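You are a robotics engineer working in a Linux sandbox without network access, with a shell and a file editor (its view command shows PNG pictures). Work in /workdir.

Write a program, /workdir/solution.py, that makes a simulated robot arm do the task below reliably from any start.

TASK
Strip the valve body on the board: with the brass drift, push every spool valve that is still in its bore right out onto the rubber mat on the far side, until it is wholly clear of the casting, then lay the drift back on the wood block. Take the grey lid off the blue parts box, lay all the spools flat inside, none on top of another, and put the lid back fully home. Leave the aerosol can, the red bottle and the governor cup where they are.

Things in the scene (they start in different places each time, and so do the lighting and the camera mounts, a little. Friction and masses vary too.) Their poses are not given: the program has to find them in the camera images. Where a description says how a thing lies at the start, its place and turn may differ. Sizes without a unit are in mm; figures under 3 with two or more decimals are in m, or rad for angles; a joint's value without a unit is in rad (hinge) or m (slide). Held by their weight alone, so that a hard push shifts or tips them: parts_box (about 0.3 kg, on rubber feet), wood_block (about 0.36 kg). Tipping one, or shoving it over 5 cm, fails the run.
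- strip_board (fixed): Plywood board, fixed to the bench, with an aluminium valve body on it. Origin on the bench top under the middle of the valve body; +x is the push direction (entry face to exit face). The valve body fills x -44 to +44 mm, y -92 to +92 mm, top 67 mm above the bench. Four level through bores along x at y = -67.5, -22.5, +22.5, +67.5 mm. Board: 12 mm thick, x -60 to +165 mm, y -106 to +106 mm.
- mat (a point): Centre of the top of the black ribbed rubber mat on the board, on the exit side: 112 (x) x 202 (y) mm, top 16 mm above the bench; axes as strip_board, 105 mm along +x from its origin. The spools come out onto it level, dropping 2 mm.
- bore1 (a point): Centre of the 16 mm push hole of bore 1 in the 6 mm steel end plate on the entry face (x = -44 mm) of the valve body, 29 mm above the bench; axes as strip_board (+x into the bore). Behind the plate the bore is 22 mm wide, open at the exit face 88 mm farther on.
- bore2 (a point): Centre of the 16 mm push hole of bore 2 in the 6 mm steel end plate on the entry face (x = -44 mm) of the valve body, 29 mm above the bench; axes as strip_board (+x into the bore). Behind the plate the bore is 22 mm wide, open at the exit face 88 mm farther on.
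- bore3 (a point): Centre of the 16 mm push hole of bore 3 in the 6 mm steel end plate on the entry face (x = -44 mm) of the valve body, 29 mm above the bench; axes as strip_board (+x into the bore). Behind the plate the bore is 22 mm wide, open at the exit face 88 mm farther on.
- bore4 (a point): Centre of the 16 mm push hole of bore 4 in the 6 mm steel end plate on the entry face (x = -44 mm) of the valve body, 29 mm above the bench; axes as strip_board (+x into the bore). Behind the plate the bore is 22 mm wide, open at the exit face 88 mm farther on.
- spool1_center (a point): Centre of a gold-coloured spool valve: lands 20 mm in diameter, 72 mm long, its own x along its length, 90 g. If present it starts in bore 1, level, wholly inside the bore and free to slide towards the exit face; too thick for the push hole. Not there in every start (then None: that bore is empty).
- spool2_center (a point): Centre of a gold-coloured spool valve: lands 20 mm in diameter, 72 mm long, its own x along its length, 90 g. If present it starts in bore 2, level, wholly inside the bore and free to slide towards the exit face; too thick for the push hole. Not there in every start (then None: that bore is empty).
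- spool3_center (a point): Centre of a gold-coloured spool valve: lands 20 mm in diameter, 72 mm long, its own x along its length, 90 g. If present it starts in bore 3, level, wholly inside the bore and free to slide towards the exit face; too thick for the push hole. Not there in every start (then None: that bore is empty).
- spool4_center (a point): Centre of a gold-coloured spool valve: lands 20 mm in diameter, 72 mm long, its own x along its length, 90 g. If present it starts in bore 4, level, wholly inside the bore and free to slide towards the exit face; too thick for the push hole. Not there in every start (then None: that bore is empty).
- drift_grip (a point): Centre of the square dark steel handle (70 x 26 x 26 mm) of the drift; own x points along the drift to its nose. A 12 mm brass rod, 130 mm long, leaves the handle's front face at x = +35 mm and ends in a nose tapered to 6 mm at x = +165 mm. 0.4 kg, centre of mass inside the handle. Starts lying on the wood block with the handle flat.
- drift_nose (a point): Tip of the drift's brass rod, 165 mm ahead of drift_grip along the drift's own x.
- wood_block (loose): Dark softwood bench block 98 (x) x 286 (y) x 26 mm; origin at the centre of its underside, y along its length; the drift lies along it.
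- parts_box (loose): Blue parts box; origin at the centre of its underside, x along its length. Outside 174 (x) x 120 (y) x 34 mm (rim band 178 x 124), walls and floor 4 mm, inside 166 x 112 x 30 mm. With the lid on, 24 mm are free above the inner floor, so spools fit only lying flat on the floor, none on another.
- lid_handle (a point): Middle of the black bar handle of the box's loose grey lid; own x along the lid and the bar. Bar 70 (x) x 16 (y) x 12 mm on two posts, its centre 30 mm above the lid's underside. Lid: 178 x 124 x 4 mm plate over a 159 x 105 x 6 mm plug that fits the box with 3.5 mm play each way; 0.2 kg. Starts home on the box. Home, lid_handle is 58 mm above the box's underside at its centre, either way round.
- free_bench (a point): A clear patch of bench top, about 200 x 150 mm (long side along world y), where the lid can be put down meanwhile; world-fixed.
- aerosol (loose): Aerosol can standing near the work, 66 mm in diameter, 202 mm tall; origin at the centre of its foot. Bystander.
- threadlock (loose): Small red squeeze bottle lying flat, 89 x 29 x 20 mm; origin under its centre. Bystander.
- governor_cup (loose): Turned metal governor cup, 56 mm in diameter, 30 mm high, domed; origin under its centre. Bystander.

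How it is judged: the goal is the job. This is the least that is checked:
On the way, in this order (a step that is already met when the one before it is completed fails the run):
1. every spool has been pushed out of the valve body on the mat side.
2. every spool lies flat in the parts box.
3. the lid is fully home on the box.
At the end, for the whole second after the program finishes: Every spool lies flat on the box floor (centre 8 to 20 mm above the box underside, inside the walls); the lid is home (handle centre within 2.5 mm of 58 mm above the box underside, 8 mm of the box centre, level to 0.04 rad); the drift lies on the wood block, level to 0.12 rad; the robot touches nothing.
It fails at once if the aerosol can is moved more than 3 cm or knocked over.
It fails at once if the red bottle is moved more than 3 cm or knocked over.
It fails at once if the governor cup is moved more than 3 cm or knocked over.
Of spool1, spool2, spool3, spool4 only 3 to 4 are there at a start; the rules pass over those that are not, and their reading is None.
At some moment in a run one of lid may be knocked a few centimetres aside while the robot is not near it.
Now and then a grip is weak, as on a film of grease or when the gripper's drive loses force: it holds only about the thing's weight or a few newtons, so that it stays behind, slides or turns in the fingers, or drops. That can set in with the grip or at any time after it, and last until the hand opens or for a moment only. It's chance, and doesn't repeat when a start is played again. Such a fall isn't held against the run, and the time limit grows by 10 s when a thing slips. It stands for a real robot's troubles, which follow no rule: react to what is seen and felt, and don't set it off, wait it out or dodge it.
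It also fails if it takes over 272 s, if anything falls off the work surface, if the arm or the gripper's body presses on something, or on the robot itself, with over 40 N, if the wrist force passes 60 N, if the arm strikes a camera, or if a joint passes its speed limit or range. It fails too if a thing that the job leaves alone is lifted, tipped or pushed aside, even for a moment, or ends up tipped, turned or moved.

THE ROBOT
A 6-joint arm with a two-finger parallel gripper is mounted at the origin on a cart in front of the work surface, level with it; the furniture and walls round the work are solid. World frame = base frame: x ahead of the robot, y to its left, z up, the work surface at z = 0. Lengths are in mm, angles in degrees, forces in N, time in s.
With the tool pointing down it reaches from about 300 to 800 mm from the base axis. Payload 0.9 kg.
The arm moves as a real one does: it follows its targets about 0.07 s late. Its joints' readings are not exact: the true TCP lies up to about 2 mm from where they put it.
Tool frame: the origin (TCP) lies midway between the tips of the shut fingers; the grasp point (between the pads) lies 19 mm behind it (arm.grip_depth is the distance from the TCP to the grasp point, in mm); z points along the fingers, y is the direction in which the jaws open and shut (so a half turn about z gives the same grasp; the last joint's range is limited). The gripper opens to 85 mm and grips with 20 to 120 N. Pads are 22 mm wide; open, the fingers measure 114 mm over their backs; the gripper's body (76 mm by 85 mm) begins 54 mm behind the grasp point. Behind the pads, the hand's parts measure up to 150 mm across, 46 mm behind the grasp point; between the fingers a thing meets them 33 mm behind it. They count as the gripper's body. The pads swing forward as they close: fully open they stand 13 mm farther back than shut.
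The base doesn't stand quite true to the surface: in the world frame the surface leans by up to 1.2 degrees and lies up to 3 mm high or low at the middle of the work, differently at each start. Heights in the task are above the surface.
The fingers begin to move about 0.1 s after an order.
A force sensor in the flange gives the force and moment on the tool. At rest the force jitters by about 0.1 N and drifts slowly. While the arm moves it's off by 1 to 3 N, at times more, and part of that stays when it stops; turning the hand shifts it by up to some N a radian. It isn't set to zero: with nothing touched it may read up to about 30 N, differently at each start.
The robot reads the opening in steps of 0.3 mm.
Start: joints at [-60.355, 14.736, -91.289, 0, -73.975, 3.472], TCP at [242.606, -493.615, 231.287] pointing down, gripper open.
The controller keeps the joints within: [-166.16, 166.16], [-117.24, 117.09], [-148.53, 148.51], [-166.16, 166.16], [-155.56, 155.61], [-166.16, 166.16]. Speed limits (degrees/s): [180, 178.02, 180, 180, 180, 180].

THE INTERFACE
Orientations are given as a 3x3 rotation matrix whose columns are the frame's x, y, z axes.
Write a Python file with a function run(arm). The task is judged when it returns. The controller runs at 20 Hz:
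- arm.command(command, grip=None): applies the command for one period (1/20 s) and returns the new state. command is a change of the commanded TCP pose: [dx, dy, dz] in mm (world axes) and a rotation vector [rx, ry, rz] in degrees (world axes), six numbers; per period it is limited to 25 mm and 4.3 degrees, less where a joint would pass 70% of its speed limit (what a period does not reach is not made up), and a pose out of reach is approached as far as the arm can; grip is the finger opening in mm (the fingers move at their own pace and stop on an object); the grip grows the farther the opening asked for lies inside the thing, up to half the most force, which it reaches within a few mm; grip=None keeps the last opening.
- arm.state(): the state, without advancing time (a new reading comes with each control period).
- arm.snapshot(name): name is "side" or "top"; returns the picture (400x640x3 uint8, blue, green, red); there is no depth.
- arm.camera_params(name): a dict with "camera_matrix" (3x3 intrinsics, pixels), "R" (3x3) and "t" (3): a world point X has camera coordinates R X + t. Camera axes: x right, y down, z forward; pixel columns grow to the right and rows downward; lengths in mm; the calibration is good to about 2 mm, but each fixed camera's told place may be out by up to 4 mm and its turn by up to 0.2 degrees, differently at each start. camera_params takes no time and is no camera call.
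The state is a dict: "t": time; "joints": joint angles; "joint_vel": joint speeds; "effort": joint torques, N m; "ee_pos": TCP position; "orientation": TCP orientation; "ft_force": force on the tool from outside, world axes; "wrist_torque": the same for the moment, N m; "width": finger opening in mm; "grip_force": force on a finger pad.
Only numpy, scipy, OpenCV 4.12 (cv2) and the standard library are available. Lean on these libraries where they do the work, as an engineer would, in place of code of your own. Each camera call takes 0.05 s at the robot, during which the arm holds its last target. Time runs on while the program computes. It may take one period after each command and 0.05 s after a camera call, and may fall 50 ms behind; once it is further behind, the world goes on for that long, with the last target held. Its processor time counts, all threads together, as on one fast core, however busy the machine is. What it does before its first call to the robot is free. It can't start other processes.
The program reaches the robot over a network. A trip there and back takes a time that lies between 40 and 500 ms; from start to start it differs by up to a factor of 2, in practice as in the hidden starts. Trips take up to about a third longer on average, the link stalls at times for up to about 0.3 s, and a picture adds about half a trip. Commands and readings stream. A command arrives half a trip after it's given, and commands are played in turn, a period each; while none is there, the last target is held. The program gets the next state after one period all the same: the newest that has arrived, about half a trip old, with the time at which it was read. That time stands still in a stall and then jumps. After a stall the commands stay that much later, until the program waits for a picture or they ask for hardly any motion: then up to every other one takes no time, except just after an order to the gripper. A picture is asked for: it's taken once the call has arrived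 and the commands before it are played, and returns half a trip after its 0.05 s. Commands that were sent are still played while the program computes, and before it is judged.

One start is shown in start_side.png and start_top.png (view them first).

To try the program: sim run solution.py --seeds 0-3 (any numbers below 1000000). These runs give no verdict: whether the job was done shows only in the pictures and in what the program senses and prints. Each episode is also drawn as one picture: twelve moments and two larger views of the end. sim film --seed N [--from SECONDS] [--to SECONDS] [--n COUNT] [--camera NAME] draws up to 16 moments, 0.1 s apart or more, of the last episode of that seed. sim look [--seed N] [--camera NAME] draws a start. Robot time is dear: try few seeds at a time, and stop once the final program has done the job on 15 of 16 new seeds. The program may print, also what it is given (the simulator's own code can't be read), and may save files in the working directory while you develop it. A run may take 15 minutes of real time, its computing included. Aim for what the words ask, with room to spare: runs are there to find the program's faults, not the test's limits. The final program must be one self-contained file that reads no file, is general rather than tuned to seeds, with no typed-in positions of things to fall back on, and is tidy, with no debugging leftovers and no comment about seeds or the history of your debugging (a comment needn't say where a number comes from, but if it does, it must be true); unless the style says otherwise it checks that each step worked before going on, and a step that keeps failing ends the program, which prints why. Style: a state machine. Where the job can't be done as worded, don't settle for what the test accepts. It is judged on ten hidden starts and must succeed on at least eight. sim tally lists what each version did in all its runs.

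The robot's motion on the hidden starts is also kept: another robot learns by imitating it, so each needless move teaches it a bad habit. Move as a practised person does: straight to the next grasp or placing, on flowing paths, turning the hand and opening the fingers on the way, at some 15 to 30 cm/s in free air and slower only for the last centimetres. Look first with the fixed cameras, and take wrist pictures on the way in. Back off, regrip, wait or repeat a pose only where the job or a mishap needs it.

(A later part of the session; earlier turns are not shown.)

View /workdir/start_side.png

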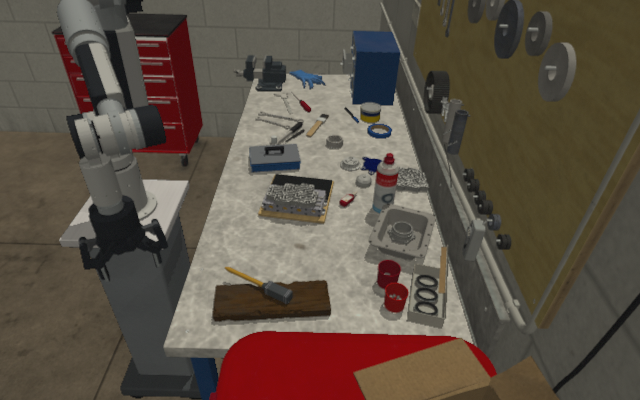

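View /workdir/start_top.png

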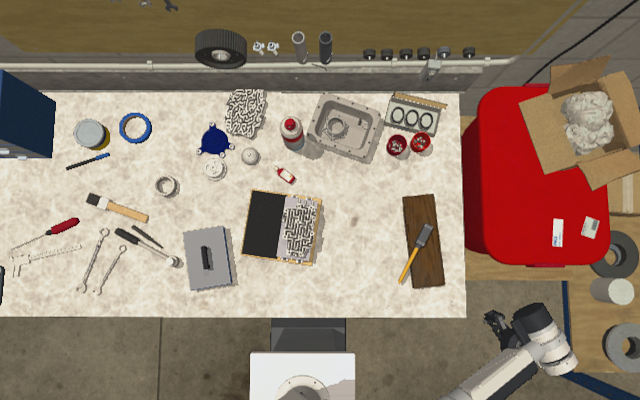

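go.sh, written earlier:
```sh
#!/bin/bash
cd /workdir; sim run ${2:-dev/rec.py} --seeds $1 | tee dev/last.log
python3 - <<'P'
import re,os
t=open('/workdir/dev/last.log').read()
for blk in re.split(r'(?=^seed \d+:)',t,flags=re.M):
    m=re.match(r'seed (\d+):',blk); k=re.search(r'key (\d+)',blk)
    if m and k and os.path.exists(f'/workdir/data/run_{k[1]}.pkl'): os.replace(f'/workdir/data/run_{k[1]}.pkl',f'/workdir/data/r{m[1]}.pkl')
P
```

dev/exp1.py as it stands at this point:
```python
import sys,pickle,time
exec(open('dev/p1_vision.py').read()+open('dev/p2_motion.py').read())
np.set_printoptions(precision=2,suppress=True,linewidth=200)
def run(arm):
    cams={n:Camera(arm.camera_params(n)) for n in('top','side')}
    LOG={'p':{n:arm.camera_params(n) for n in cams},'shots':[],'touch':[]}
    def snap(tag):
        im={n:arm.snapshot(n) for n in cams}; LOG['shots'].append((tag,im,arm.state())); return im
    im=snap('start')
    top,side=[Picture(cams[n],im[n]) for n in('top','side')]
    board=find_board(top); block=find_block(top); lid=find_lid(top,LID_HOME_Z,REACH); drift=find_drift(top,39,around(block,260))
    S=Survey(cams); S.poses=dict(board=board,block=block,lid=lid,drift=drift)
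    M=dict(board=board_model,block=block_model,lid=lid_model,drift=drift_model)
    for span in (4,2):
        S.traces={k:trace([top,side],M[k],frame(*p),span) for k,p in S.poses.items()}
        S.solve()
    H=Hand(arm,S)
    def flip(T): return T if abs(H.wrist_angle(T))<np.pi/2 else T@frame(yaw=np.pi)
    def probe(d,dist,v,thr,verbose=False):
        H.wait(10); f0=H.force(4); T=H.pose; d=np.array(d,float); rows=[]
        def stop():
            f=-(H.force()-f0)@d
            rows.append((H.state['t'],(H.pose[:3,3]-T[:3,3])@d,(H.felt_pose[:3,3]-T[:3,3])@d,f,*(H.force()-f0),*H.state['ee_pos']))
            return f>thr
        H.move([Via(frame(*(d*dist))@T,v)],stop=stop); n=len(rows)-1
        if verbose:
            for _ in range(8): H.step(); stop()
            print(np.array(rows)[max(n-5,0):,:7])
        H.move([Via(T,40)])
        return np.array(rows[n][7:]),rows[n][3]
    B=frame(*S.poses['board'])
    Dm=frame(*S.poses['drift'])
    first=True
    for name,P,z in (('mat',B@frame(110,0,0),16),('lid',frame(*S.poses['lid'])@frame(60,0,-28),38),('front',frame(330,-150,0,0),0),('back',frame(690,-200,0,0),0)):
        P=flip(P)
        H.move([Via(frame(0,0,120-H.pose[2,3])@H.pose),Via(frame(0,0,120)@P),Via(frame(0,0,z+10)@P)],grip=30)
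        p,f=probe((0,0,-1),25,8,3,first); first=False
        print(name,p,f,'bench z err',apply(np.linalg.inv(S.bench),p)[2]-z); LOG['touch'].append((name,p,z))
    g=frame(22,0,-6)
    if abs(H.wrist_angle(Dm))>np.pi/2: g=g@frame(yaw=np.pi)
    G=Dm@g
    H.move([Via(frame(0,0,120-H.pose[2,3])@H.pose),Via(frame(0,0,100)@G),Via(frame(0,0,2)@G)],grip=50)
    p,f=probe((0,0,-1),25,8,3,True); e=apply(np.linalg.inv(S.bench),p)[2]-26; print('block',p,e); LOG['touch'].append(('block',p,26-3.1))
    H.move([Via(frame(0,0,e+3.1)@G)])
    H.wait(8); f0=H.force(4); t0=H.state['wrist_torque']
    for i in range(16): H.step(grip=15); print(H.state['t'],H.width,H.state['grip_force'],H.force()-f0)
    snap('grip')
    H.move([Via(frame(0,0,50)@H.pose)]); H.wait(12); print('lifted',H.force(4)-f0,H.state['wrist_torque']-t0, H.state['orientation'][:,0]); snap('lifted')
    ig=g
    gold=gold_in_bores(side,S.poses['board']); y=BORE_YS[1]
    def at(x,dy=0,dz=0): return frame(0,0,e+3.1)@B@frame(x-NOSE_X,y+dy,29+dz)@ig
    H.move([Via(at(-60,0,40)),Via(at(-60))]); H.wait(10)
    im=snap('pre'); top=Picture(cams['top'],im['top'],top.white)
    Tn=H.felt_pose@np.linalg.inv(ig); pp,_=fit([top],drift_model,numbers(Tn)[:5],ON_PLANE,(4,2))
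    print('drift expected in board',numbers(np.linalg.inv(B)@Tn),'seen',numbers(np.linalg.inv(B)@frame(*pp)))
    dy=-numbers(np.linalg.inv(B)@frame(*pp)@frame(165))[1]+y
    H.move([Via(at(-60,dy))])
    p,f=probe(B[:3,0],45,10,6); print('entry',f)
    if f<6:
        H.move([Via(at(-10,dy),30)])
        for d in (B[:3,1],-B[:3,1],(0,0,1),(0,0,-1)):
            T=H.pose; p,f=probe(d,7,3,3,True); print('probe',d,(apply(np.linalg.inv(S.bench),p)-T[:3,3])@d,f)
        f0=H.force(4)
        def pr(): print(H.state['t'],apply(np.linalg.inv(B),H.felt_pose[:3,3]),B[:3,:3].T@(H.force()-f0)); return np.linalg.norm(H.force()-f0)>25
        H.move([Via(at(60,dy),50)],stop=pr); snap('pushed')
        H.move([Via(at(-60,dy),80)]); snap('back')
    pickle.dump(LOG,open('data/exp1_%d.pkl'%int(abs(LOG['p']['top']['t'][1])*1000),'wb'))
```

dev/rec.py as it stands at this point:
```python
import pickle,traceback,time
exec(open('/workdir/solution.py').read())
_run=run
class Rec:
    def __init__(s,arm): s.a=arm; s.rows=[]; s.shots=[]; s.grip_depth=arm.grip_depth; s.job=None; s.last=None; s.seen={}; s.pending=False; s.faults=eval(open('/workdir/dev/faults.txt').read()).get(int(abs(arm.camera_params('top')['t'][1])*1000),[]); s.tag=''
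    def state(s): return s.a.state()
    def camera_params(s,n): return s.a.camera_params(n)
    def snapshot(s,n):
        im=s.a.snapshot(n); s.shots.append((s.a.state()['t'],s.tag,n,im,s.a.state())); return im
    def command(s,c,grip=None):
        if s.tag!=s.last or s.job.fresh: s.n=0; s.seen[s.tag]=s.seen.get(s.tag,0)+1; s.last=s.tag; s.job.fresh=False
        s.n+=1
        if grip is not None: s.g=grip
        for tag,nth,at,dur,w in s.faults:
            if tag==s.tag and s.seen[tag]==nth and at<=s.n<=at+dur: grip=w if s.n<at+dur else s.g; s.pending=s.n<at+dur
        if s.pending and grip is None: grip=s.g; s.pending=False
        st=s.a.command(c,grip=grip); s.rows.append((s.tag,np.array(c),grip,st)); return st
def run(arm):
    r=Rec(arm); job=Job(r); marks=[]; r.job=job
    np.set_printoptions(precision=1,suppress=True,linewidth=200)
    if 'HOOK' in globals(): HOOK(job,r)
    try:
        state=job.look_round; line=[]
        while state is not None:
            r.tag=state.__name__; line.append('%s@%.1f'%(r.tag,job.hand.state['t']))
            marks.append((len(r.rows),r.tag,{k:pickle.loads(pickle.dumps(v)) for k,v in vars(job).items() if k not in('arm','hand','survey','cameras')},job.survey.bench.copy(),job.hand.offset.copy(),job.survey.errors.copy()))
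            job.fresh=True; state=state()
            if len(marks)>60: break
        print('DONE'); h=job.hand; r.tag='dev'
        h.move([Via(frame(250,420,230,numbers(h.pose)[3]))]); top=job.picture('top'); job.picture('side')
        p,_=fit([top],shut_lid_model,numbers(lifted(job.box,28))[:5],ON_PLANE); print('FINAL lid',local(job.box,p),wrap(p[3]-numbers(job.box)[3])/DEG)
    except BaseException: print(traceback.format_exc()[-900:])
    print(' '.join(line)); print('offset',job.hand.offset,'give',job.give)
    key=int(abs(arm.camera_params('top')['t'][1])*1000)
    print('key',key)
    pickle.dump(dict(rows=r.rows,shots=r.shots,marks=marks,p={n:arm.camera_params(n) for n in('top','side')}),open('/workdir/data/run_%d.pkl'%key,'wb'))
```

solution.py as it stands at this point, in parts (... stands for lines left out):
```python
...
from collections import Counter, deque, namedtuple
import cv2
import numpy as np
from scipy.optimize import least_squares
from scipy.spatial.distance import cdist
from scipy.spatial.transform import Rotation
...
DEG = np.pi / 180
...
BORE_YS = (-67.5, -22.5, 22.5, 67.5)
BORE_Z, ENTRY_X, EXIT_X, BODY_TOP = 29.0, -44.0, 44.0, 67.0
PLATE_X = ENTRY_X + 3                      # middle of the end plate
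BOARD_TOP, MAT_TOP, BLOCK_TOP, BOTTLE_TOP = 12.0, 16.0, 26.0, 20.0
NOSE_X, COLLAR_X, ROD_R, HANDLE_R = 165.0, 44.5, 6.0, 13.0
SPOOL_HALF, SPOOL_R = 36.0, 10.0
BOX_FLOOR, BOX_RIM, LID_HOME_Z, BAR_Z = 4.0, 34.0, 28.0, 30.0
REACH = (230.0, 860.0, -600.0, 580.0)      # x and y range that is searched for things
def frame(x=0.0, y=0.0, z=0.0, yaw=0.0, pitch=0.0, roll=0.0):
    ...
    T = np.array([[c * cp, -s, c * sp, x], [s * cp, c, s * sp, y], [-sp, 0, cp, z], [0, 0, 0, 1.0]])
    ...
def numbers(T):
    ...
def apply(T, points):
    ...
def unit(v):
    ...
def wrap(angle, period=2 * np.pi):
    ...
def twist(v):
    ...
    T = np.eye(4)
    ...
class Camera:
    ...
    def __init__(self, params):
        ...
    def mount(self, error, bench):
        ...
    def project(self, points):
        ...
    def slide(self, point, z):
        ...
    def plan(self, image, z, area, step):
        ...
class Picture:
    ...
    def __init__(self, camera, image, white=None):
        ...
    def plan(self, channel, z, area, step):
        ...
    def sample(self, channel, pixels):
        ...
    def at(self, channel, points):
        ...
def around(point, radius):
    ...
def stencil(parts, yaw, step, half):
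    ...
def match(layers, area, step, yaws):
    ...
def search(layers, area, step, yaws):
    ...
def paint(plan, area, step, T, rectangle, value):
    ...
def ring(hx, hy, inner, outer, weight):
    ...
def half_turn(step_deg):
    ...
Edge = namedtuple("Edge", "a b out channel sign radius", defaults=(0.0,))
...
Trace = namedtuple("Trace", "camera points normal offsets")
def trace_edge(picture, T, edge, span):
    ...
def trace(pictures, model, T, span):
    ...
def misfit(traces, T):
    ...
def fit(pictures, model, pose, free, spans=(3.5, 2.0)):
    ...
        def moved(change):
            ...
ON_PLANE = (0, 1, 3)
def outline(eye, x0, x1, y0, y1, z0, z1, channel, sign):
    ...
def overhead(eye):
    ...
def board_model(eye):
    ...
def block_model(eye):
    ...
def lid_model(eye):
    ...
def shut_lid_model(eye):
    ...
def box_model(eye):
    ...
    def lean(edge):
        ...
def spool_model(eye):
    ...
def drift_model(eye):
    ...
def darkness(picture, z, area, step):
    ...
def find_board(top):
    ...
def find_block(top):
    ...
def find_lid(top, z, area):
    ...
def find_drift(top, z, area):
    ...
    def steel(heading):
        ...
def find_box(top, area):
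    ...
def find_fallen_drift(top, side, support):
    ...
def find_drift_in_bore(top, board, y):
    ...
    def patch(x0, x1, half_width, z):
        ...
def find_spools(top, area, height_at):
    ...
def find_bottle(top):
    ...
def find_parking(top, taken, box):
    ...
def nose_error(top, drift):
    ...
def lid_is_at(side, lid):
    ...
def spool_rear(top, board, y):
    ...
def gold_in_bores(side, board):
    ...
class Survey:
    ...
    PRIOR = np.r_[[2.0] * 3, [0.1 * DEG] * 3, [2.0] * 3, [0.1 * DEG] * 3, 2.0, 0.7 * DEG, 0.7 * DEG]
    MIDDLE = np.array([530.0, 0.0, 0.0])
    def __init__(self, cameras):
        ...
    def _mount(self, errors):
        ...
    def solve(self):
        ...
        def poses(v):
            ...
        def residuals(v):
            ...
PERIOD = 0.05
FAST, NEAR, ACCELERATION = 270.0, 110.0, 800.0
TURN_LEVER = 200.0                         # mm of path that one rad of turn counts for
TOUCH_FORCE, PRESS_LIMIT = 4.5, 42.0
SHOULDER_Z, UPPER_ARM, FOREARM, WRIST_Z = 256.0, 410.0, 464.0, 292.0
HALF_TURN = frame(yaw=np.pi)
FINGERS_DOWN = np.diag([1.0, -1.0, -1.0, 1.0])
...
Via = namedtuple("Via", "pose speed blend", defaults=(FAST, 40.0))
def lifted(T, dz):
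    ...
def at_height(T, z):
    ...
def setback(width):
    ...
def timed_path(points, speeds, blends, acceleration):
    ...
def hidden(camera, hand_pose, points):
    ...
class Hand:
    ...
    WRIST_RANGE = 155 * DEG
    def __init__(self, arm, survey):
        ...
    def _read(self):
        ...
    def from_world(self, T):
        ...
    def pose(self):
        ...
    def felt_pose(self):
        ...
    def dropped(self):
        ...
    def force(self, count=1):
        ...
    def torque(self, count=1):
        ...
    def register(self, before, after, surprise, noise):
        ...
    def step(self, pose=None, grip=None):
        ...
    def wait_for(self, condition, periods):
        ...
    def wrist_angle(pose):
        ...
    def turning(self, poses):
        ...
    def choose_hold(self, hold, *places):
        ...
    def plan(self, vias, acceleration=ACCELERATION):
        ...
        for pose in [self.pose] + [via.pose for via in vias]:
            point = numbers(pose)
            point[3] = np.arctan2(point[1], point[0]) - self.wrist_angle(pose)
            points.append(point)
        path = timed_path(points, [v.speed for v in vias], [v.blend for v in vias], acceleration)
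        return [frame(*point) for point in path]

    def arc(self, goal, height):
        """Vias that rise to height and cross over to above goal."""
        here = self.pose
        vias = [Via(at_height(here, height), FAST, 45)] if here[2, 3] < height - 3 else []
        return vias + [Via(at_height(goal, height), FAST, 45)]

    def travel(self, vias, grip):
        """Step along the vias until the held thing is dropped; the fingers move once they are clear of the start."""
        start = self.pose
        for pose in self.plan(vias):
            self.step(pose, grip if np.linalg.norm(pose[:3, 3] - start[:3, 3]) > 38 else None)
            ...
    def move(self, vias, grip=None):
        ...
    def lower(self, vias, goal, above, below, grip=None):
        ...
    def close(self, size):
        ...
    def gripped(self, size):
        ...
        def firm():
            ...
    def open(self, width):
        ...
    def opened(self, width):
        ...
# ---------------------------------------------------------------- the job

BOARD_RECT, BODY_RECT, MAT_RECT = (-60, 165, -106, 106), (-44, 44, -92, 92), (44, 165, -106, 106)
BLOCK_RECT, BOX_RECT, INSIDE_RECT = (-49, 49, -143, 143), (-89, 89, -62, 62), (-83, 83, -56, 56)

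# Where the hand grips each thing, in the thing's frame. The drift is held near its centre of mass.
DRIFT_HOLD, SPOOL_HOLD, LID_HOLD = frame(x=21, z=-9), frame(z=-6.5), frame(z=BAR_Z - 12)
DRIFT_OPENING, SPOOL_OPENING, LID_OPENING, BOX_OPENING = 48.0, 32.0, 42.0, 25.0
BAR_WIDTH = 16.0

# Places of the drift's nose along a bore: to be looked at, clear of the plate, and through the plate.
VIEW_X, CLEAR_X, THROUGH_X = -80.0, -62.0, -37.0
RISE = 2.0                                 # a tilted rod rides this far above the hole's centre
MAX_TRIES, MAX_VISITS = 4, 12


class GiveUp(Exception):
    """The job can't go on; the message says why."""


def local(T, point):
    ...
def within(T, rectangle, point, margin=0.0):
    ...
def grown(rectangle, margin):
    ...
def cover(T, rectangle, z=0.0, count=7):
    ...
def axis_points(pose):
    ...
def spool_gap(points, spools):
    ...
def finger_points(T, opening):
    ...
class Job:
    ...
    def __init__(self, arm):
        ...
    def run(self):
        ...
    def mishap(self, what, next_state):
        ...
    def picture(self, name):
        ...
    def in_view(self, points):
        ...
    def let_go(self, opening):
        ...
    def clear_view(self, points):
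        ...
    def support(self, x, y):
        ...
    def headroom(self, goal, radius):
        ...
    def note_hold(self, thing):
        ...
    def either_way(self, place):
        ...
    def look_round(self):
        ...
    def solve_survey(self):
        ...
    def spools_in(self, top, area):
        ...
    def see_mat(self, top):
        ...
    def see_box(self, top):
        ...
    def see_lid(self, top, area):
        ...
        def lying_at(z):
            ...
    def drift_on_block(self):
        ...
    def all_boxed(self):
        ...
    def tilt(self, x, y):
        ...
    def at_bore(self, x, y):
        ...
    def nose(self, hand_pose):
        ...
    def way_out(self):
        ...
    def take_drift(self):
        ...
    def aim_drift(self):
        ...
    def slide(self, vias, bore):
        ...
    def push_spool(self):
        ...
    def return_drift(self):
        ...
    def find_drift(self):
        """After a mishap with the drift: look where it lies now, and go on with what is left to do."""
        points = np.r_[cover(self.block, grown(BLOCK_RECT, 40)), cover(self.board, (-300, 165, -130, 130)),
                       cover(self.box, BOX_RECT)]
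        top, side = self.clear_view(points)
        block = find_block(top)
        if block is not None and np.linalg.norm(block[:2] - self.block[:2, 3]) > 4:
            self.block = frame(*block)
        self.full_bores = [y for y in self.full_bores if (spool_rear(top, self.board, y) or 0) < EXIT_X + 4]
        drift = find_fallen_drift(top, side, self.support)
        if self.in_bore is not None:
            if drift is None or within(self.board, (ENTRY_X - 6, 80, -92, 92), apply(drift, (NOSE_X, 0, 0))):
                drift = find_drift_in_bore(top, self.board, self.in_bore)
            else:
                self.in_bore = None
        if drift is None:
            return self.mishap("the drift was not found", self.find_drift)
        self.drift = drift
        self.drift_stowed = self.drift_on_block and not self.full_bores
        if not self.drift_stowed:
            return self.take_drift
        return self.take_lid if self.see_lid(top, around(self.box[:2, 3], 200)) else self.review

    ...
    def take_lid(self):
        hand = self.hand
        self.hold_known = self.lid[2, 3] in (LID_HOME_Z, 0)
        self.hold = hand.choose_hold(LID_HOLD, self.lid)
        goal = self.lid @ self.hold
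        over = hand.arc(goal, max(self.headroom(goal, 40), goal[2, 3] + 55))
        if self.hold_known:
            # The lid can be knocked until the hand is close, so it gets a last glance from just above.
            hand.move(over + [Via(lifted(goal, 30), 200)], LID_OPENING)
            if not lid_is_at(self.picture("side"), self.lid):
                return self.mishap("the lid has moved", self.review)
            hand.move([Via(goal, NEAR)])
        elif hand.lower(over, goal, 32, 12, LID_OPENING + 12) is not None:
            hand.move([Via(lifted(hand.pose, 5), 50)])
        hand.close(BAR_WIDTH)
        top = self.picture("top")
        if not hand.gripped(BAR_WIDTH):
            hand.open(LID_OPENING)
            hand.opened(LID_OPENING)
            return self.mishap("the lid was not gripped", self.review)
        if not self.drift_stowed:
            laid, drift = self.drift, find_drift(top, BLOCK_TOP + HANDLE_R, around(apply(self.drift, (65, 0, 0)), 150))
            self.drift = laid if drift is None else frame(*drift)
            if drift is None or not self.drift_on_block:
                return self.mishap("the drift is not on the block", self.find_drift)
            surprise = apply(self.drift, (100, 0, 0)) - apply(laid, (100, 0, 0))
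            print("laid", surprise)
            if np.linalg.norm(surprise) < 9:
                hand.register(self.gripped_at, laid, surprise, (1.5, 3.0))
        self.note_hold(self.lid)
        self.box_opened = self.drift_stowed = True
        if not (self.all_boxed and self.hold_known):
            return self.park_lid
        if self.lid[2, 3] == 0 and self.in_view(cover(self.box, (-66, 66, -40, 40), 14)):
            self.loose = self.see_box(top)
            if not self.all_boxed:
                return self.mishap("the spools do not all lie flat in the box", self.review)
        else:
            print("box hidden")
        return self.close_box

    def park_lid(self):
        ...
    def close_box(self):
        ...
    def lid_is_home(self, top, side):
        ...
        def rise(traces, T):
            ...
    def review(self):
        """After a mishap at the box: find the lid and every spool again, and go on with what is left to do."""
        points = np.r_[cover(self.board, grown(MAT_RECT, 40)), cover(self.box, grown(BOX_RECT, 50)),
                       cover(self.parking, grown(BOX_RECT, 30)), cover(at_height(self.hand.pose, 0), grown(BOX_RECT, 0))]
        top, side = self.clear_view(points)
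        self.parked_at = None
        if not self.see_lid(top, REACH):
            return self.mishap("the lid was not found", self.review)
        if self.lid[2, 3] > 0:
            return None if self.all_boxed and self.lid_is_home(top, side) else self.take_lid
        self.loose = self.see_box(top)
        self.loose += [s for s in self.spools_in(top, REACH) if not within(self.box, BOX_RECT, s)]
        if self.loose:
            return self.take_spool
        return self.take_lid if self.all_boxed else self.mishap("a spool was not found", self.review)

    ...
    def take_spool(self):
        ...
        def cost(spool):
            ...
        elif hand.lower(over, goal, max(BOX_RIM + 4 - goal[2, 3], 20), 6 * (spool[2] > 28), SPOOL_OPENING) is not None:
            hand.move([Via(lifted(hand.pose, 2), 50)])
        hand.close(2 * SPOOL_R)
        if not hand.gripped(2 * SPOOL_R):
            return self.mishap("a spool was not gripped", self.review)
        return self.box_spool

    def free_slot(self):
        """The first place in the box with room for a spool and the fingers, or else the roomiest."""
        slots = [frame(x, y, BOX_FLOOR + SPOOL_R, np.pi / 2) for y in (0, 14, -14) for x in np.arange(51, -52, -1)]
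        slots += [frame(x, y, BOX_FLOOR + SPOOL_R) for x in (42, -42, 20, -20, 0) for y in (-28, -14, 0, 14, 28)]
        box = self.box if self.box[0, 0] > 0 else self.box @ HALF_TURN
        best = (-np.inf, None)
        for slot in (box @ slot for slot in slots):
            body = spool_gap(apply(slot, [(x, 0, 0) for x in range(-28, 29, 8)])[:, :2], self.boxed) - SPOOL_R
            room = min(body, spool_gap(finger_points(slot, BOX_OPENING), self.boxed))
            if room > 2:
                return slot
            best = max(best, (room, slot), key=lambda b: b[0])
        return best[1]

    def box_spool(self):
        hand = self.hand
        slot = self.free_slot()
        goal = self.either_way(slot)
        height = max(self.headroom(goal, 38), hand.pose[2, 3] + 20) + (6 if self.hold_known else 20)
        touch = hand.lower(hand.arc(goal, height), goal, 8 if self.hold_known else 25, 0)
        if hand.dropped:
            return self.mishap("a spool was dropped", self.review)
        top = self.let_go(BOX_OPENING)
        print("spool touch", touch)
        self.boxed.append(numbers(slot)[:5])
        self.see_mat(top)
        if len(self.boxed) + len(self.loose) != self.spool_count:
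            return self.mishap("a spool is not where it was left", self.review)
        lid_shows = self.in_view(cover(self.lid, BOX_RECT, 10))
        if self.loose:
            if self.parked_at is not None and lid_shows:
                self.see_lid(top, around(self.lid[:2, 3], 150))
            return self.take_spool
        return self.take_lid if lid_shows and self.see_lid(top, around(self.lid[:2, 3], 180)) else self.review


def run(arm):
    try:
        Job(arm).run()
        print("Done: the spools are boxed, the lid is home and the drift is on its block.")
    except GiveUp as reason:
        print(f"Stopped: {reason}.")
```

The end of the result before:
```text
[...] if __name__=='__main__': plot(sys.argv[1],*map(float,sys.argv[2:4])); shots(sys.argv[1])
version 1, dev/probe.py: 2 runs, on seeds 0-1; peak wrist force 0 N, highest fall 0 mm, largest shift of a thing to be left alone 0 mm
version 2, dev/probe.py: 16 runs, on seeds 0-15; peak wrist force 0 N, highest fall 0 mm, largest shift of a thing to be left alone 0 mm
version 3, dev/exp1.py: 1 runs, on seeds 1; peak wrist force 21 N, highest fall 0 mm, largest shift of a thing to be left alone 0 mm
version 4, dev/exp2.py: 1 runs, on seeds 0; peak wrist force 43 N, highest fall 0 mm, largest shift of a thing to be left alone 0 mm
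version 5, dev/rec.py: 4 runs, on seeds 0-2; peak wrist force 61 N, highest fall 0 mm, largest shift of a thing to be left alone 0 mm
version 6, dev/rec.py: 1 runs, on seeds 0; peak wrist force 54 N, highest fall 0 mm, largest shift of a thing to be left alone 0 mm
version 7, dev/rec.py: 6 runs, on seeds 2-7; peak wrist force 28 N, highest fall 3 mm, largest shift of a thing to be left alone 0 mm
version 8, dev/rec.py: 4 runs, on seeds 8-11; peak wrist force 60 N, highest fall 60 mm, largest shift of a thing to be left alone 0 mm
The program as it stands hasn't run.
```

```bash
cd /workdir && sed -n 50,365p dev/p3_job.py
```

```text


def finger_points(T, opening):
    """Points on the backs of the fingertips."""
    return apply(T, [(x, s * (opening / 2 + 9), 0) for x in (-11, 0, 11) for s in (1, -1)])[:, :2]


class Job:
    """State machine: each state is a method that does one step, checks it and returns the next state."""

    def __init__(self, arm):
        self.arm = arm
        self.cameras = {name: Camera(arm.camera_params(name)) for name in ("top", "side")}
        self.survey = Survey(self.cameras)
        self.hand = Hand(arm, self.survey)
        self.whites = {}
        self.mishaps = Counter()
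        self.board = self.block = self.box = self.drift = self.lid = self.parking = None   # 4x4 poses
        self.bottle = None                  # points of the red bottle
        self.full_bores, self.spool_count = [], 0
        self.doubtful_bore = None           # the one that showed least gold
        self.loose, self.boxed = [], []     # spools still to be laid in the box, and those lying flat in it
        self.hold = None                    # hand pose in the frame of the held thing
        self.hold_known = False             # the thing lay flat when gripped, and has not shifted since
        self.gripped_at = None              # where the held thing was seen before it was gripped
        self.parked_at = None               # where the lid was let go, until it has been seen there
        self.box_opened = self.drift_stowed = False
        self.in_bore = None                 # y of the bore that the drift is in
        self.give = np.zeros(2)             # how far the drift has given way in the bores, sideways and up

    def run(self):
        state, visits = self.look_round, Counter()
        while state is not None:
            visits[state] += 1
            if visits[state] > MAX_VISITS:
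                raise GiveUp(f"the step {state.__name__} keeps coming round without finishing the job")
            state = state()

    # ------------------------------------------------------------ helpers

    def mishap(self, what, next_state):
        print(f"{self.hand.state['t']:.1f} s: {what}")
        self.mishaps[what] += 1
        if self.mishaps[what] >= MAX_TRIES:
            raise GiveUp(f"{what}, {MAX_TRIES} times")
        return next_state

    def picture(self, name):
        picture = Picture(self.cameras[name], self.arm.snapshot(name), self.whites.get(name))
        self.whites[name] = picture.white
        self.hand.state = self.arm.state()
        return picture

    def in_view(self, points):
        return not hidden(self.cameras["top"], self.hand.pose, points).any()

    def let_go(self, opening):
        """Open the fingers, and use the pause for a picture."""
        self.hand.open(opening)
        top = self.picture("top")
        self.hand.opened(opening)
        return top

    def clear_view(self, points):
        """Draw the hand back by the shortest way that shows the points; returns both pictures."""
        hand = self.hand
        opening = max(hand.state["width"], BOX_OPENING) if hand.held_width is None else hand.held_width + 10
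        if hand.state["width"] < opening - 4:
            hand.open(opening)
            hand.opened(opening)
        here = hand.pose
        wrist = np.clip(hand.wrist_angle(here), -120 * DEG, 120 * DEG)
        spots = [frame(r * np.cos(a), r * np.sin(a), 180, a - wrist) for r in (320, 430) for a in np.arange(-70, 71, 10) * DEG]
        spot = min(spots, key=lambda T: np.linalg.norm(T[:3, 3] - here[:3, 3])
                   + 200 * hidden(self.cameras["top"], T, points).sum())
        hand.move([Via(lifted(here, 25), 80, 5), Via(at_height(here, max(130, here[2, 3] + 50))), Via(spot)])
        return self.picture("top"), self.picture("side")

    def support(self, x, y):
        """Height of what a small thing at this place lies on."""
        for T, rectangle, top in ((self.box, BOX_RECT, BOX_FLOOR), (self.board, MAT_RECT, MAT_TOP),
                                  (self.board, BODY_RECT, BODY_TOP), (self.board, BOARD_RECT, BOARD_TOP),
                                  (self.block, BLOCK_RECT, BLOCK_TOP), (self.lid, BOX_RECT, self.lid[2, 3] + 10)):
            if within(T, rectangle, (x, y)):
                return top
        return 0.0

    def headroom(self, goal, radius):
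        """Height at which a thing of this radius clears all that is on the way to goal."""
        way = np.linspace(self.hand.pose[:2, 3], goal[:2, 3], 20)
        if any(within(self.board, BODY_RECT, point, radius) for point in way):
            return BODY_TOP + 18
        if any(within(self.block, BLOCK_RECT, point, radius) for point in way):
            return BLOCK_TOP + 2 * HANDLE_R + 18
        return BOX_RIM + 20

    def note_hold(self, thing):
        """Record how the hand, as the joints report it, has taken hold of the thing at this pose."""
        x, _, z = apply(np.linalg.inv(thing), self.hand.felt_pose[:3, 3])
        self.hold = frame(x, 0, z, numbers(self.hold)[3])
        self.gripped_at = thing

    def either_way(self, place):
        """Hand pose that puts the held thing at place, or half turned if the wrist then turns less."""
        return min((place @ self.hold, place @ HALF_TURN @ self.hold), key=lambda T: self.hand.turning([T]))

    # ------------------------------------------------------------ looking

    def look_round(self):
        top, side = self.picture("top"), self.picture("side")
        poses = {"board": find_board(top), "block": find_block(top), "lid": find_lid(top, LID_HOME_Z, REACH)}
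        if poses["block"] is not None:
            poses["drift"] = find_drift(top, BLOCK_TOP + HANDLE_R, around(poses["block"], 260))
        for name, pose in poses.items():
            if pose is None:
                return self.mishap(f"the {name} was not found", self.look_round)
        models = {"board": board_model, "block": block_model, "lid": shut_lid_model, "drift": drift_model}
        self.survey.poses = poses
        for span in (4, 2):
            self.survey.traces = {name: trace([top, side], models[name], frame(*pose), span)
                                  for name, pose in self.survey.poses.items()}
            self.solve_survey()

        # At most one bore is empty, and one in doubt gets pushed.
        gold = gold_in_bores(side, self.survey.poses["board"])
        self.full_bores, self.doubtful_bore = list(BORE_YS), BORE_YS[gold.argmin()]
        if gold.min() < 0.3 * np.median(gold):
            self.full_bores.remove(self.doubtful_bore)
        self.spool_count = len(self.full_bores)
        self.bottle = find_bottle(top)
        taken = [(self.board, BOARD_RECT), (self.block, BLOCK_RECT), (self.box, grown(BOX_RECT, 25))]
        parking = find_parking(top, taken, self.survey.poses["lid"])
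        if parking is None:
            raise GiveUp("there is no room on the bench for the lid")
        self.parking = frame(*parking)
        return self.take_drift

    def solve_survey(self):
        self.survey.solve()
        self.board, self.block, self.drift, self.lid = (frame(*self.survey.poses[name])
                                                        for name in ("board", "block", "drift", "lid"))
        self.box = at_height(self.lid, 0)

    def spools_in(self, top, area):
        """The spools in area, without the brass of the drift."""
        spools = find_spools(top, area, lambda x, y: self.support(x, y) + SPOOL_R)
        return [s for s in spools if not within(self.drift, (30, 175, -14, 14), s)]

    def see_mat(self, top):
        spools = self.spools_in(top, around(apply(self.board, (105, 0, 0)), 140))
        self.loose = ([s for s in spools if within(self.board, MAT_RECT, s)]
                      + [s for s in self.loose if not within(self.board, MAT_RECT, s)])

    def see_box(self, top):
        """Measure the open box and sort out the spools in it. Returns those that don't lie flat inside."""
        pose = find_box(top, around(self.box[:2, 3], 150))
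        if pose is not None:
            print("box", local(self.box, pose), wrap(pose[3] - numbers(self.box)[3], np.pi) / DEG * 10)
            self.box = frame(*pose)
        self.boxed, astray = [], []
        for spool in self.spools_in(top, around(self.box[:2, 3], 140)):
            if all(within(self.box, INSIDE_RECT, point, 3) for point in cover(frame(*spool), (-36, 36, -6, 6), count=2)):
                self.boxed.append(spool)
            elif within(self.box, BOX_RECT, spool):
                astray.append(np.r_[top.camera.slide(spool, BOX_RIM - SPOOL_R), spool[3:]])
        for spool in list(self.boxed):
            others = [s for s in self.boxed if s is not spool]
            if spool_gap(axis_points(spool), others) < 4:
                self.boxed = others
                astray.append(np.r_[top.camera.slide(spool, BOX_FLOOR + 2.7 * SPOOL_R), spool[3:]])
        return astray

    def see_lid(self, top, area):
        """Find the lid: flat on the bench, home on the box, or propped up on something."""
        pose = find_lid(top, LID_HOME_Z / 2, area)
        if pose is None:
            return False
        bar = pose[:3] + (0, 0, BAR_Z)

        def lying_at(z):
            return frame(*top.camera.slide(bar, z + BAR_Z)[:2], z, pose[3])

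        props = [max([z for T, rectangle, z in ((self.box, BOX_RECT, BOX_RIM), (self.board, BOARD_RECT, MAT_TOP),
                                                (self.board, BODY_RECT, BODY_TOP)) if within(T, rectangle, point, -6)],
                     default=0) for point in cover(lying_at(10), BOX_RECT)]
        z = (max(props) + props[len(props) // 2]) / 2
        askew = abs(wrap(pose[3] - numbers(self.box)[3], np.pi))
        astray = np.abs(local(self.box, lying_at(LID_HOME_Z)[:2, 3])).max()
        if (astray < 5.5 and askew < 3.5 * DEG) or (astray < 20 and not self.box_opened):
            z = LID_HOME_Z
        pose, _ = fit([top], shut_lid_model if z > 20 else lid_model, numbers(lying_at(z))[:5], ON_PLANE, (2.0,))
        self.lid = frame(*pose)
        if z == LID_HOME_Z and not self.box_opened:
            self.box = at_height(self.lid, 0)       # a knock on the shut lid takes the box along
        if self.parked_at is not None:
            surprise = self.lid[:2, 3] - self.parked_at[:2, 3]
            print("parked", surprise, wrap(pose[3] - numbers(self.parked_at)[3], np.pi) / DEG * 10)
            if np.linalg.norm(surprise) < 8 and abs(wrap(pose[3] - numbers(self.parked_at)[3], np.pi)) < 1.5 * DEG:
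                self.hand.register(self.gripped_at, self.parked_at, surprise, (0.4, 0.8))
            self.parked_at = None
        return True

    @property
    def drift_on_block(self):
        level = abs(self.drift[2, 0]) < 0.06 and abs(self.drift[2, 3] - BLOCK_TOP - HANDLE_R) < 6
        return level and all(within(self.block, BLOCK_RECT, apply(self.drift, (x, 0, 0)), -5) for x in (-20, 50))

    @property
    def all_boxed(self):
        return len(self.boxed) == self.spool_count and not self.loose

    # ------------------------------------------------------------ the drift

    def tilt(self, x, y):
        """Nose-down tilt about the push hole that takes the handle over the block and the bottle.

        The nose is at x in the bore at y. The tilt is limited to what the rod's play in the bore allows.
        """
        to_board = np.linalg.inv(self.board)
        block = cover(to_board @ self.block, BLOCK_RECT, BLOCK_TOP + 7, 20)
        bottle = apply(to_board, self.bottle + (0, 0, 3))
        points = np.r_[block[np.abs(block[:, 1] - y) < 35], bottle[np.abs(bottle[:, 1] - y) < 45]]
        points = points[points[:, 0] < -65]
        need = (points[:, 2] - (BORE_Z + RISE - HANDLE_R)) / (PLATE_X - points[:, 0])
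        need = np.max(need * np.clip((points[:, 0] - (x - 280)) / 65, 0, 1), initial=0)    # eased off once past
        play = (4.6 + RISE) / max(min(x - 14, EXIT_X) - PLATE_X, 1)
        return np.arctan(min(need, play, 0.12))

    def at_bore(self, x, y):
        """Hand pose that puts the drift's nose at x in the bore at y."""
        tilt = self.tilt(x, y)
        rise = (RISE - 0.5) * np.clip((x - CLEAR_X) / 45, 0, 1) * min(tilt / 0.07, 1)
        hole = self.board @ frame(PLATE_X, y + self.give[0], BORE_Z + rise + self.give[1], 0, tilt)
        return hole @ frame(x - PLATE_X - NOSE_X) @ self.hold

    def nose(self, hand_pose):
        """Where the nose of the held drift is, in the board's frame."""
        return apply(np.linalg.inv(self.board) @ hand_pose @ np.linalg.inv(self.hold), (NOSE_X, 0, 0))

    def way_out(self):
        """Vias that draw the drift out of the bore it is in."""
        if self.in_bore is None:
            return []
        stations = [x for x in (35, 10, -15, THROUGH_X) if x < self.nose(self.hand.pose)[0] - 5]
        return ([Via(self.at_bore(x, self.in_bore), 140, 5) for x in stations]
                + [Via(self.at_bore(CLEAR_X, self.in_bore), 140, 11)])

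    def take_drift(self):
        hand, first = self.hand, not self.survey.touches
        floor = self.support(*apply(self.drift, (15, 0, 0))[:2])
        self.hold_known = abs(self.drift[2, 0]) < 0.01 and abs(self.drift[2, 3] - HANDLE_R - floor) < 1
        self.hold = hand.choose_hold(DRIFT_HOLD, self.drift, self.board @ frame(-200))
        goal = self.drift @ self.hold
        over = hand.arc(goal, max(goal[2, 3] + 55, BODY_TOP + 18))
        opening = DRIFT_OPENING if floor == BLOCK_TOP else DRIFT_OPENING - 8
        if self.hold_known:
            # The fingertips feel for the surface under the drift; the first touch fixes the height of the bench.
            surface = floor - setback(opening)
            touch = hand.lower(over, at_height(goal, surface), 8 if floor == BLOCK_TOP else 32, 12, opening)
            if touch is None:
                return self.mishap("the fingers felt nothing under the drift", self.find_drift)
            if first:
                self.survey.touches.append((hand.state["ee_pos"], surface))
            self.hold_known = first or touch < 4
            hand.move([Via(lifted(goal, touch if self.hold_known else touch - 3), 50)])
        elif hand.lower(over, goal, 28, 0, opening) is not None:
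            hand.move([Via(lifted(hand.pose, 3), 50)])
        hand.close(2 * HANDLE_R)
        if first:
            self.solve_survey()
        if not hand.gripped(2 * HANDLE_R):
            hand.open(opening)
            hand.opened(opening)
            return self.mishap("the drift was not gripped", self.find_drift)
        self.note_hold(self.drift)
        self.give = np.zeros(2)
        if self.in_bore is not None:
            back = (CLEAR_X - self.nose(hand.pose)[0]) * unit(self.drift[:3, 0] * (1, 1, 0))
            hand.move([Via(lifted(hand.pose, 2), 20, 2), Via(frame(*back) @ lifted(hand.pose, 2), 45)])
        return self.aim_drift if self.hold_known and self.full_bores else self.return_drift

    def aim_drift(self):
        """Carry the drift to the nearest full bore and see where its nose really is."""
        hand = self.hand
        self.full_bores.sort(reverse=local(self.board, hand.pose[:2, 3])[1] > 0)
        bore = self.full_bores[0]
        height = BLOCK_TOP + HANDLE_R + 9 if self.tilt(VIEW_X, bore) else BORE_Z + 7
        view = self.board @ frame(VIEW_X - NOSE_X, bore, height) @ self.hold
        hand.move(hand.arc(view, BODY_TOP + 8) + [Via(lifted(view, 8), NEAR, 2), Via(view, 50)])
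        if hand.dropped:
            return self.mishap("the drift was dropped", self.find_drift)
        top = self.picture("top")
        expected = hand.felt_pose @ np.linalg.inv(self.hold)
        error = nose_error(top, expected)
        print("aim", error, (np.linalg.inv(hand.pose) @ hand.felt_pose)[:3, 3])
        if error is None or hand.grip_faltered:
            self.hold_known = False
            return self.mishap("the drift has shifted in the fingers", self.return_drift)
        hand.register(self.gripped_at, expected, expected[:3, :3] @ error, (0.3, 2.5))
        self.note_hold(frame(*apply(expected, error), numbers(expected)[3]))
        return self.push_spool

    def slide(self, vias, bore):
        """Follow the vias with the drift, giving way to the bore's walls. Returns what stopped it, if anything."""
        hand, given = self.hand, self.give.copy()
        path = deque(hand.plan(vias, ACCELERATION / 2))
        base, stuck = hand.force(3), 0
        while path:
            felt, ahead = self.nose(hand.felt_pose), self.nose(path[0])
            reached = felt[0] if abs(felt[1] - bore) < 8 else -np.inf
            if felt[0] < ENTRY_X - 4:
                base = hand.force(4)
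            elif reached > -np.inf:
                force = self.board[:3, :3].T @ (hand.force() - base)
                if force[0] < (-11 if reached < THROUGH_X + 10 else -20) or stuck > 20:
                    return "the drift was blocked"
```

```bash
cd /workdir && python3 - <<'P'
import re
def sub(path,a,b):
    s=open(path).read(); assert s.count(a)==1,(a,s.count(a)); open(path,'w').write(s.replace(a,b))
M,J='dev/p2_motion.py','dev/p3_job.py'
sub(M,'''    def arc(self, goal, height):
        """Vias that rise to height and cross over to above goal."""
        here = self.pose
        vias = [Via(at_height(here, height), FAST, 45)] if here[2, 3] < height - 3 else []
        return vias + [Via(at_height(goal, height), FAST, 45)]
''','''    def lift_off(self):
        """Vias that ease the hand up: a brisk start swings the fingers sideways against what lies between them."""
        return [Via(lifted(self.pose, 3), 25, 2), Via(lifted(self.pose, 13), 65, 5)]

    def arc(self, goal, height):
        """Vias that rise to height and cross over to above goal."""
        here = self.pose
        vias = self.lift_off() if self.held_width is None and here[2, 3] < height - 20 else []
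        if here[2, 3] < height - 3:
            vias.append(Via(at_height(here, height), FAST, 45))
        return vias + [Via(at_height(goal, height), FAST, 45)]
''')
sub(J,"48.0, 32.0, 42.0, 25.0","48.0, 32.0, 42.0, 28.0")
sub(J,"BAR_WIDTH = 16.0\n",'''BAR_WIDTH = 16.0

# x, y and yaw in the box of places that leave the fingers most room, for three spools and for four.
LAYOUTS = {3: [(49, 0, np.pi / 2), (-49, 0, np.pi / 2), (0, 0, np.pi / 2)],
           4: [(40, 21.5, 0), (-40, -21.5, 0), (-40, 21.5, 0), (40, -21.5, 0)]}
''')
sub(J,'''        hand = self.hand
        opening = max(hand.state["width"], BOX_OPENING) if hand.held_width is None else hand.held_width + 10
        if hand.state["width"] < opening - 4:
            hand.open(opening)
            hand.opened(opening)
        here = hand.pose
        wrist = np.clip(hand.wrist_angle(here), -120 * DEG, 120 * DEG)
        spots = [frame(r * np.cos(a), r * np.sin(a), 180, a - wrist) for r in (320, 430) for a in np.arange(-70, 71, 10) * DEG]
''','''        hand, here = self.hand, self.hand.pose
        wrist = np.clip(hand.wrist_angle(here), -120 * DEG, 120 * DEG)
        spots = [frame(r * np.cos(a), r * np.sin(a), 180, a - wrist)
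                 for r in (320, 430) for a in np.arange(-70, 71, 10) * DEG]
''')
sub(J,'''        hand.move([Via(lifted(here, 25), 80, 5), Via(at_height(here, max(130, here[2, 3] + 50))), Via(spot)])
''','''        if np.linalg.norm(spot[:3, 3] - here[:3, 3]) > 1:
            rise = hand.lift_off() + [Via(at_height(here, max(130, here[2, 3] + 50)))] if here[2, 3] < 160 else []
            hand.move(rise + [Via(spot)])
''')
sub(J,'''    def clear_view(self, points):''','''    def empty_hand(self):
        """Open the fingers if they are still shut, on a thing or on nothing."""
        hand = self.hand
        if hand.held_width is not None or hand.state["width"] < BOX_OPENING - 4:
            opening = max((hand.held_width or 0) + 9, BOX_OPENING)
            hand.open(opening)
            hand.opened(opening)

    def clear_view(self, points):''')
sub(J,'''                       cover(self.box, BOX_RECT)]
        top, side''','''                       cover(self.box, BOX_RECT)]
        self.empty_hand()
        top, side''')
sub(J,'''cover(self.parking, grown(BOX_RECT, 30)), cover(at_height(self.hand.pose, 0), grown(BOX_RECT, 0))]
''','''cover(self.parking, grown(BOX_RECT, 30)), cover(at_height(self.hand.pose, 0), BOX_RECT)]
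        self.empty_hand()
''')
s=open(J).read()
a=s.index("    def free_slot"); b=s.index("def run(arm)")
s=s[:a]+'''    def free_slot(self):
        """The next place of the layout, or else the roomiest in the box. Returns its pose and the room round it."""
        box = self.box if self.box[0, 0] > 0 else self.box @ HALF_TURN

        def rated(x, y, yaw):
            slot = box @ frame(x, y, BOX_FLOOR + SPOOL_R, yaw)
            body = spool_gap(axis_points(numbers(slot)), self.boxed) - SPOOL_R
            return slot, min(body, spool_gap(finger_points(slot, BOX_OPENING), self.boxed))

        for place in LAYOUTS[self.spool_count]:
            slot, room = rated(*place)
            if room > 3.5:
                return slot, room
        places = [(x, y, np.pi / 2) for y in (0, 14, -14) for x in range(-51, 52, 3)]
        places += [(x, y, 0) for x in (42, -42, 20, -20, 0) for y in range(-24, 25, 4)]
        return max((rated(*place) for place in places), key=lambda r: min(r[1], 8))

    def box_spool(self):
        hand = self.hand
        slot, room = self.free_slot()
        goal = self.either_way(slot)
        height = max(self.headroom(goal, 38), hand.pose[2, 3] + 20 * (hand.pose[2, 3] < 100)) + (6 if self.hold_known else 20)
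        # A neighbour may have rolled, so next to one the feeling starts above it.
        beside = spool_gap(finger_points(slot, BOX_OPENING), self.boxed) < 13 or room < 3.5
        touch = hand.lower(hand.arc(goal, height), goal, 25 if not self.hold_known else 20 if beside else 8, 0)
        if hand.dropped:
            return self.mishap("a spool was dropped", self.review)
        print("spool touch", touch, room)
        on_floor = (touch or 0) < 4
        if self.hold_known and not on_floor and not hand.grip_changed:
            self.hold_known = False
            return self.mishap("the place in the box was not free", self.find_room)
        as_planned = on_floor and self.hold_known and not hand.grip_changed
        top = self.let_go(BOX_OPENING)
        if not as_planned:
            return self.review
        self.boxed.append(numbers(slot)[:5])
        self.see_mat(top)
        if len(self.boxed) + len(self.loose) != self.spool_count:
            return self.mishap("a spool is not where it was left", self.review)
        lid_shows = self.in_view(cover(self.lid, BOX_RECT, 10))
        if self.loose:
            if self.parked_at is not None and lid_shows:
                self.see_lid(top, around(self.lid[:2, 3], 150))
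            return self.take_spool
        # The spools are counted once more while the lid is gripped, if the box shows from there.
        if lid_shows and self.see_lid(top, around(self.lid[:2, 3], 180)) and self.box_shows(self.lid @ LID_HOLD):
            return self.take_lid
        return self.review

    def find_room(self):
        """With a spool in the hand, look where the others have rolled to."""
        top, _ = self.clear_view(cover(self.box, grown(BOX_RECT, 30)))
        self.see_box(top)
        return self.mishap("a spool was dropped", self.review) if self.hand.dropped else self.box_spool


'''+s[b:]
open(J,'w').write(s)
sub(J,'''        height = max(self.headroom(goal, 38), hand.pose[2, 3] + 20 * (hand.pose[2, 3] < 100)) + (6 if self.hold_known else 20)
''','''        height = max(self.headroom(goal, 38), min(hand.pose[2, 3] + 20, 100)) + (6 if self.hold_known else 20)
''')
sub(J,'''    def let_go(self''','''    def box_shows(self, hand_pose):
        return not hidden(self.cameras["top"], hand_pose, cover(self.box, (-66, 66, -40, 40), 14)).any()

    def let_go(self''')
sub(J,"self.in_view(cover(self.box, (-66, 66, -40, 40), 14))","self.box_shows(hand.pose)")
R='dev/rec.py'
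sub(R,"    r=Rec(arm); job","    key=int(abs(arm.camera_params('top')['t'][1])*1000); P={n:arm.camera_params(n) for n in('top','side')}\n    r=Rec(arm); job")
sub(R,"    key=int(abs(arm.camera_params('top')['t'][1])*1000)\n    print","    print")
sub(R,"p={n:arm.camera_params(n) for n in('top','side')}","p=P")
P
cat dev/p1_vision.py dev/p2_motion.py dev/p3_job.py > solution.py; cat dev/t_rise.py; dev/go.sh 10,12
```

```text
exec(open('dev/show.py').read().split("if __name__")[0])
for s in (5,7):
    L=load(s); M=L['marks']; R=L['rows']
    for a,b in zip(M,M[1:]):
        if a[1]=='box_spool':
            k=b[0]; P=np.array([r[3]['ee_pos'] for r in R[k-1:k+16]]); P-=P[0]; P=P[(P[:,2]>0.3)&(P[:,2]<32)]
            print(s,*P)
seed 10: ran (104.18 s, 3.69 s of it while the program computed)
  peaks (forces smoothed over 0.04 s; joint_speed as a share of its limit): {'wrist_N': 23.34, 'joint_speed': 0.45}
  printed:
    aim [ 2.5 -1.5  0. ] [0.4 0.2 1. ]
    8.5 s: the drift slipped
    8.6 s: the drift was dropped
    aim [-1.  1.  0.] [-0.1  0.5  1.1]
    rear 61.0 60.0 [0. 0.]
    rear 60.0 60.0 [0. 0.]
    rear 61.0 60.0 [0. 0.]
    rear 62.0 60.0 [0. 0.]
    laid [0.1 4.3 0. ]
    park touch None
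    box [-3.3 -0.8  0. ] -0.36585846789993426
    spool touch None inf
    parked [0.5 1.8] 2.532361092574668
    65.0 s: a spool was dropped
    box [-0.  -0.1  0. ] 0.19668640996124753
    spool touch None 30.09598969464828
    spool touch None 4.000000000000032
    83.5 s: a spool was not gripped
    box [0. 0. 0.] -0.014003110881719452
    89.8 s: a spool was not gripped
    box [ 0. -0.  0.] 0.002352218407633906
    96.2 s: a spool was not gripped
    box [-0.  0.  0.] -0.02668225093149812
    102.8 s: a spool was not gripped
    Traceback (most recent call last):
      File "/workdir/dev/rec.py", line 28, in run
        job.fresh=True; state=state()
                              ~~~~~^^
      File "<string>", line 1425, in take_spool
      File "<string>", line 919, in mishap
    program.GiveUp: a spool was not gripped, 4 times
    
    look_round@0.0 take_drift@0.3 aim_drift@4.6 push_spool@7.1 return_drift@8.5 find_drift@8.6 take_drift@11.2 return_drift@17.3 find_drift@22.2 take_drift@24.5 aim_drift@28.5 push_spool@30.9 push_spool@33.6 push_spool@37.1 push_spool@40.6 return_drift@44.1 take_lid@47.8 park_lid@51.8 take_spool@55.1 box_spool@57.8 take_spool@60.5 box_spool@63.7 review@65.0 take_spool@67.0 box_spool@70.4 take_spool@73.6 box_spool@76.7 take_spool@80.5 review@83.5 take_spool@86.0 review@89.8 take_spool@92.3 review@96.2 take_spool@98.9
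    offset [0.5 4.4] give [0. 0.]
    key 592467
seed 12: ran (71.12 s, 1.38 s of it while the program computed)
  peaks (forces smoothed over 0.04 s; joint_speed as a share of its limit): {'wrist_N': 21.57, 'joint_speed': 0.41}
  printed:
    aim [ 1.5 -0.2  0. ] [0.5 0.3 0.8]
    rear 61.0 60.0 [ 0.  -0.2]
    rear 62.0 60.0 [ 0.  -0.2]
    rear 61.0 60.0 [ 0.  -0.2]
    rear 62.0 60.0 [ 0.  -0.2]
    laid [-6.5 -1.8  0. ]
    park touch None
    box [-0.   1.4  0. ] 1.4944595032939314
    spool touch None inf
    parked [0.2 4.1] 2.249752655201744
    spool touch None 29.24428900898056
    spool touch None 4.000000000000075
    spool touch None 3.999999999999961
    box [-0. -0.  0.] 0.2449357005288043
    close touch None
    DONE
    FINAL lid [-1.4  1.8  0. ] -0.038029390893061184
    look_round@0.0 take_drift@0.3 aim_drift@5.1 push_spool@7.6 push_spool@10.1 push_spool@13.7 push_spool@17.2 return_drift@20.7 take_lid@24.2 park_lid@29.1 take_spool@33.0 box_spool@36.2 take_spool@39.1 box_spool@41.9 take_spool@44.9 box_spool@47.6 take_spool@51.5 box_spool@54.3 take_lid@57.9 close_box@62.6
    offset [1.  4.3] give [ 0.  -0.2]
    key 592197
seed 10 drawn, picture: /workdir/pics/film_37_10.png
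seed 12 drawn, picture: /workdir/pics/film_37_12.png
2 run
```

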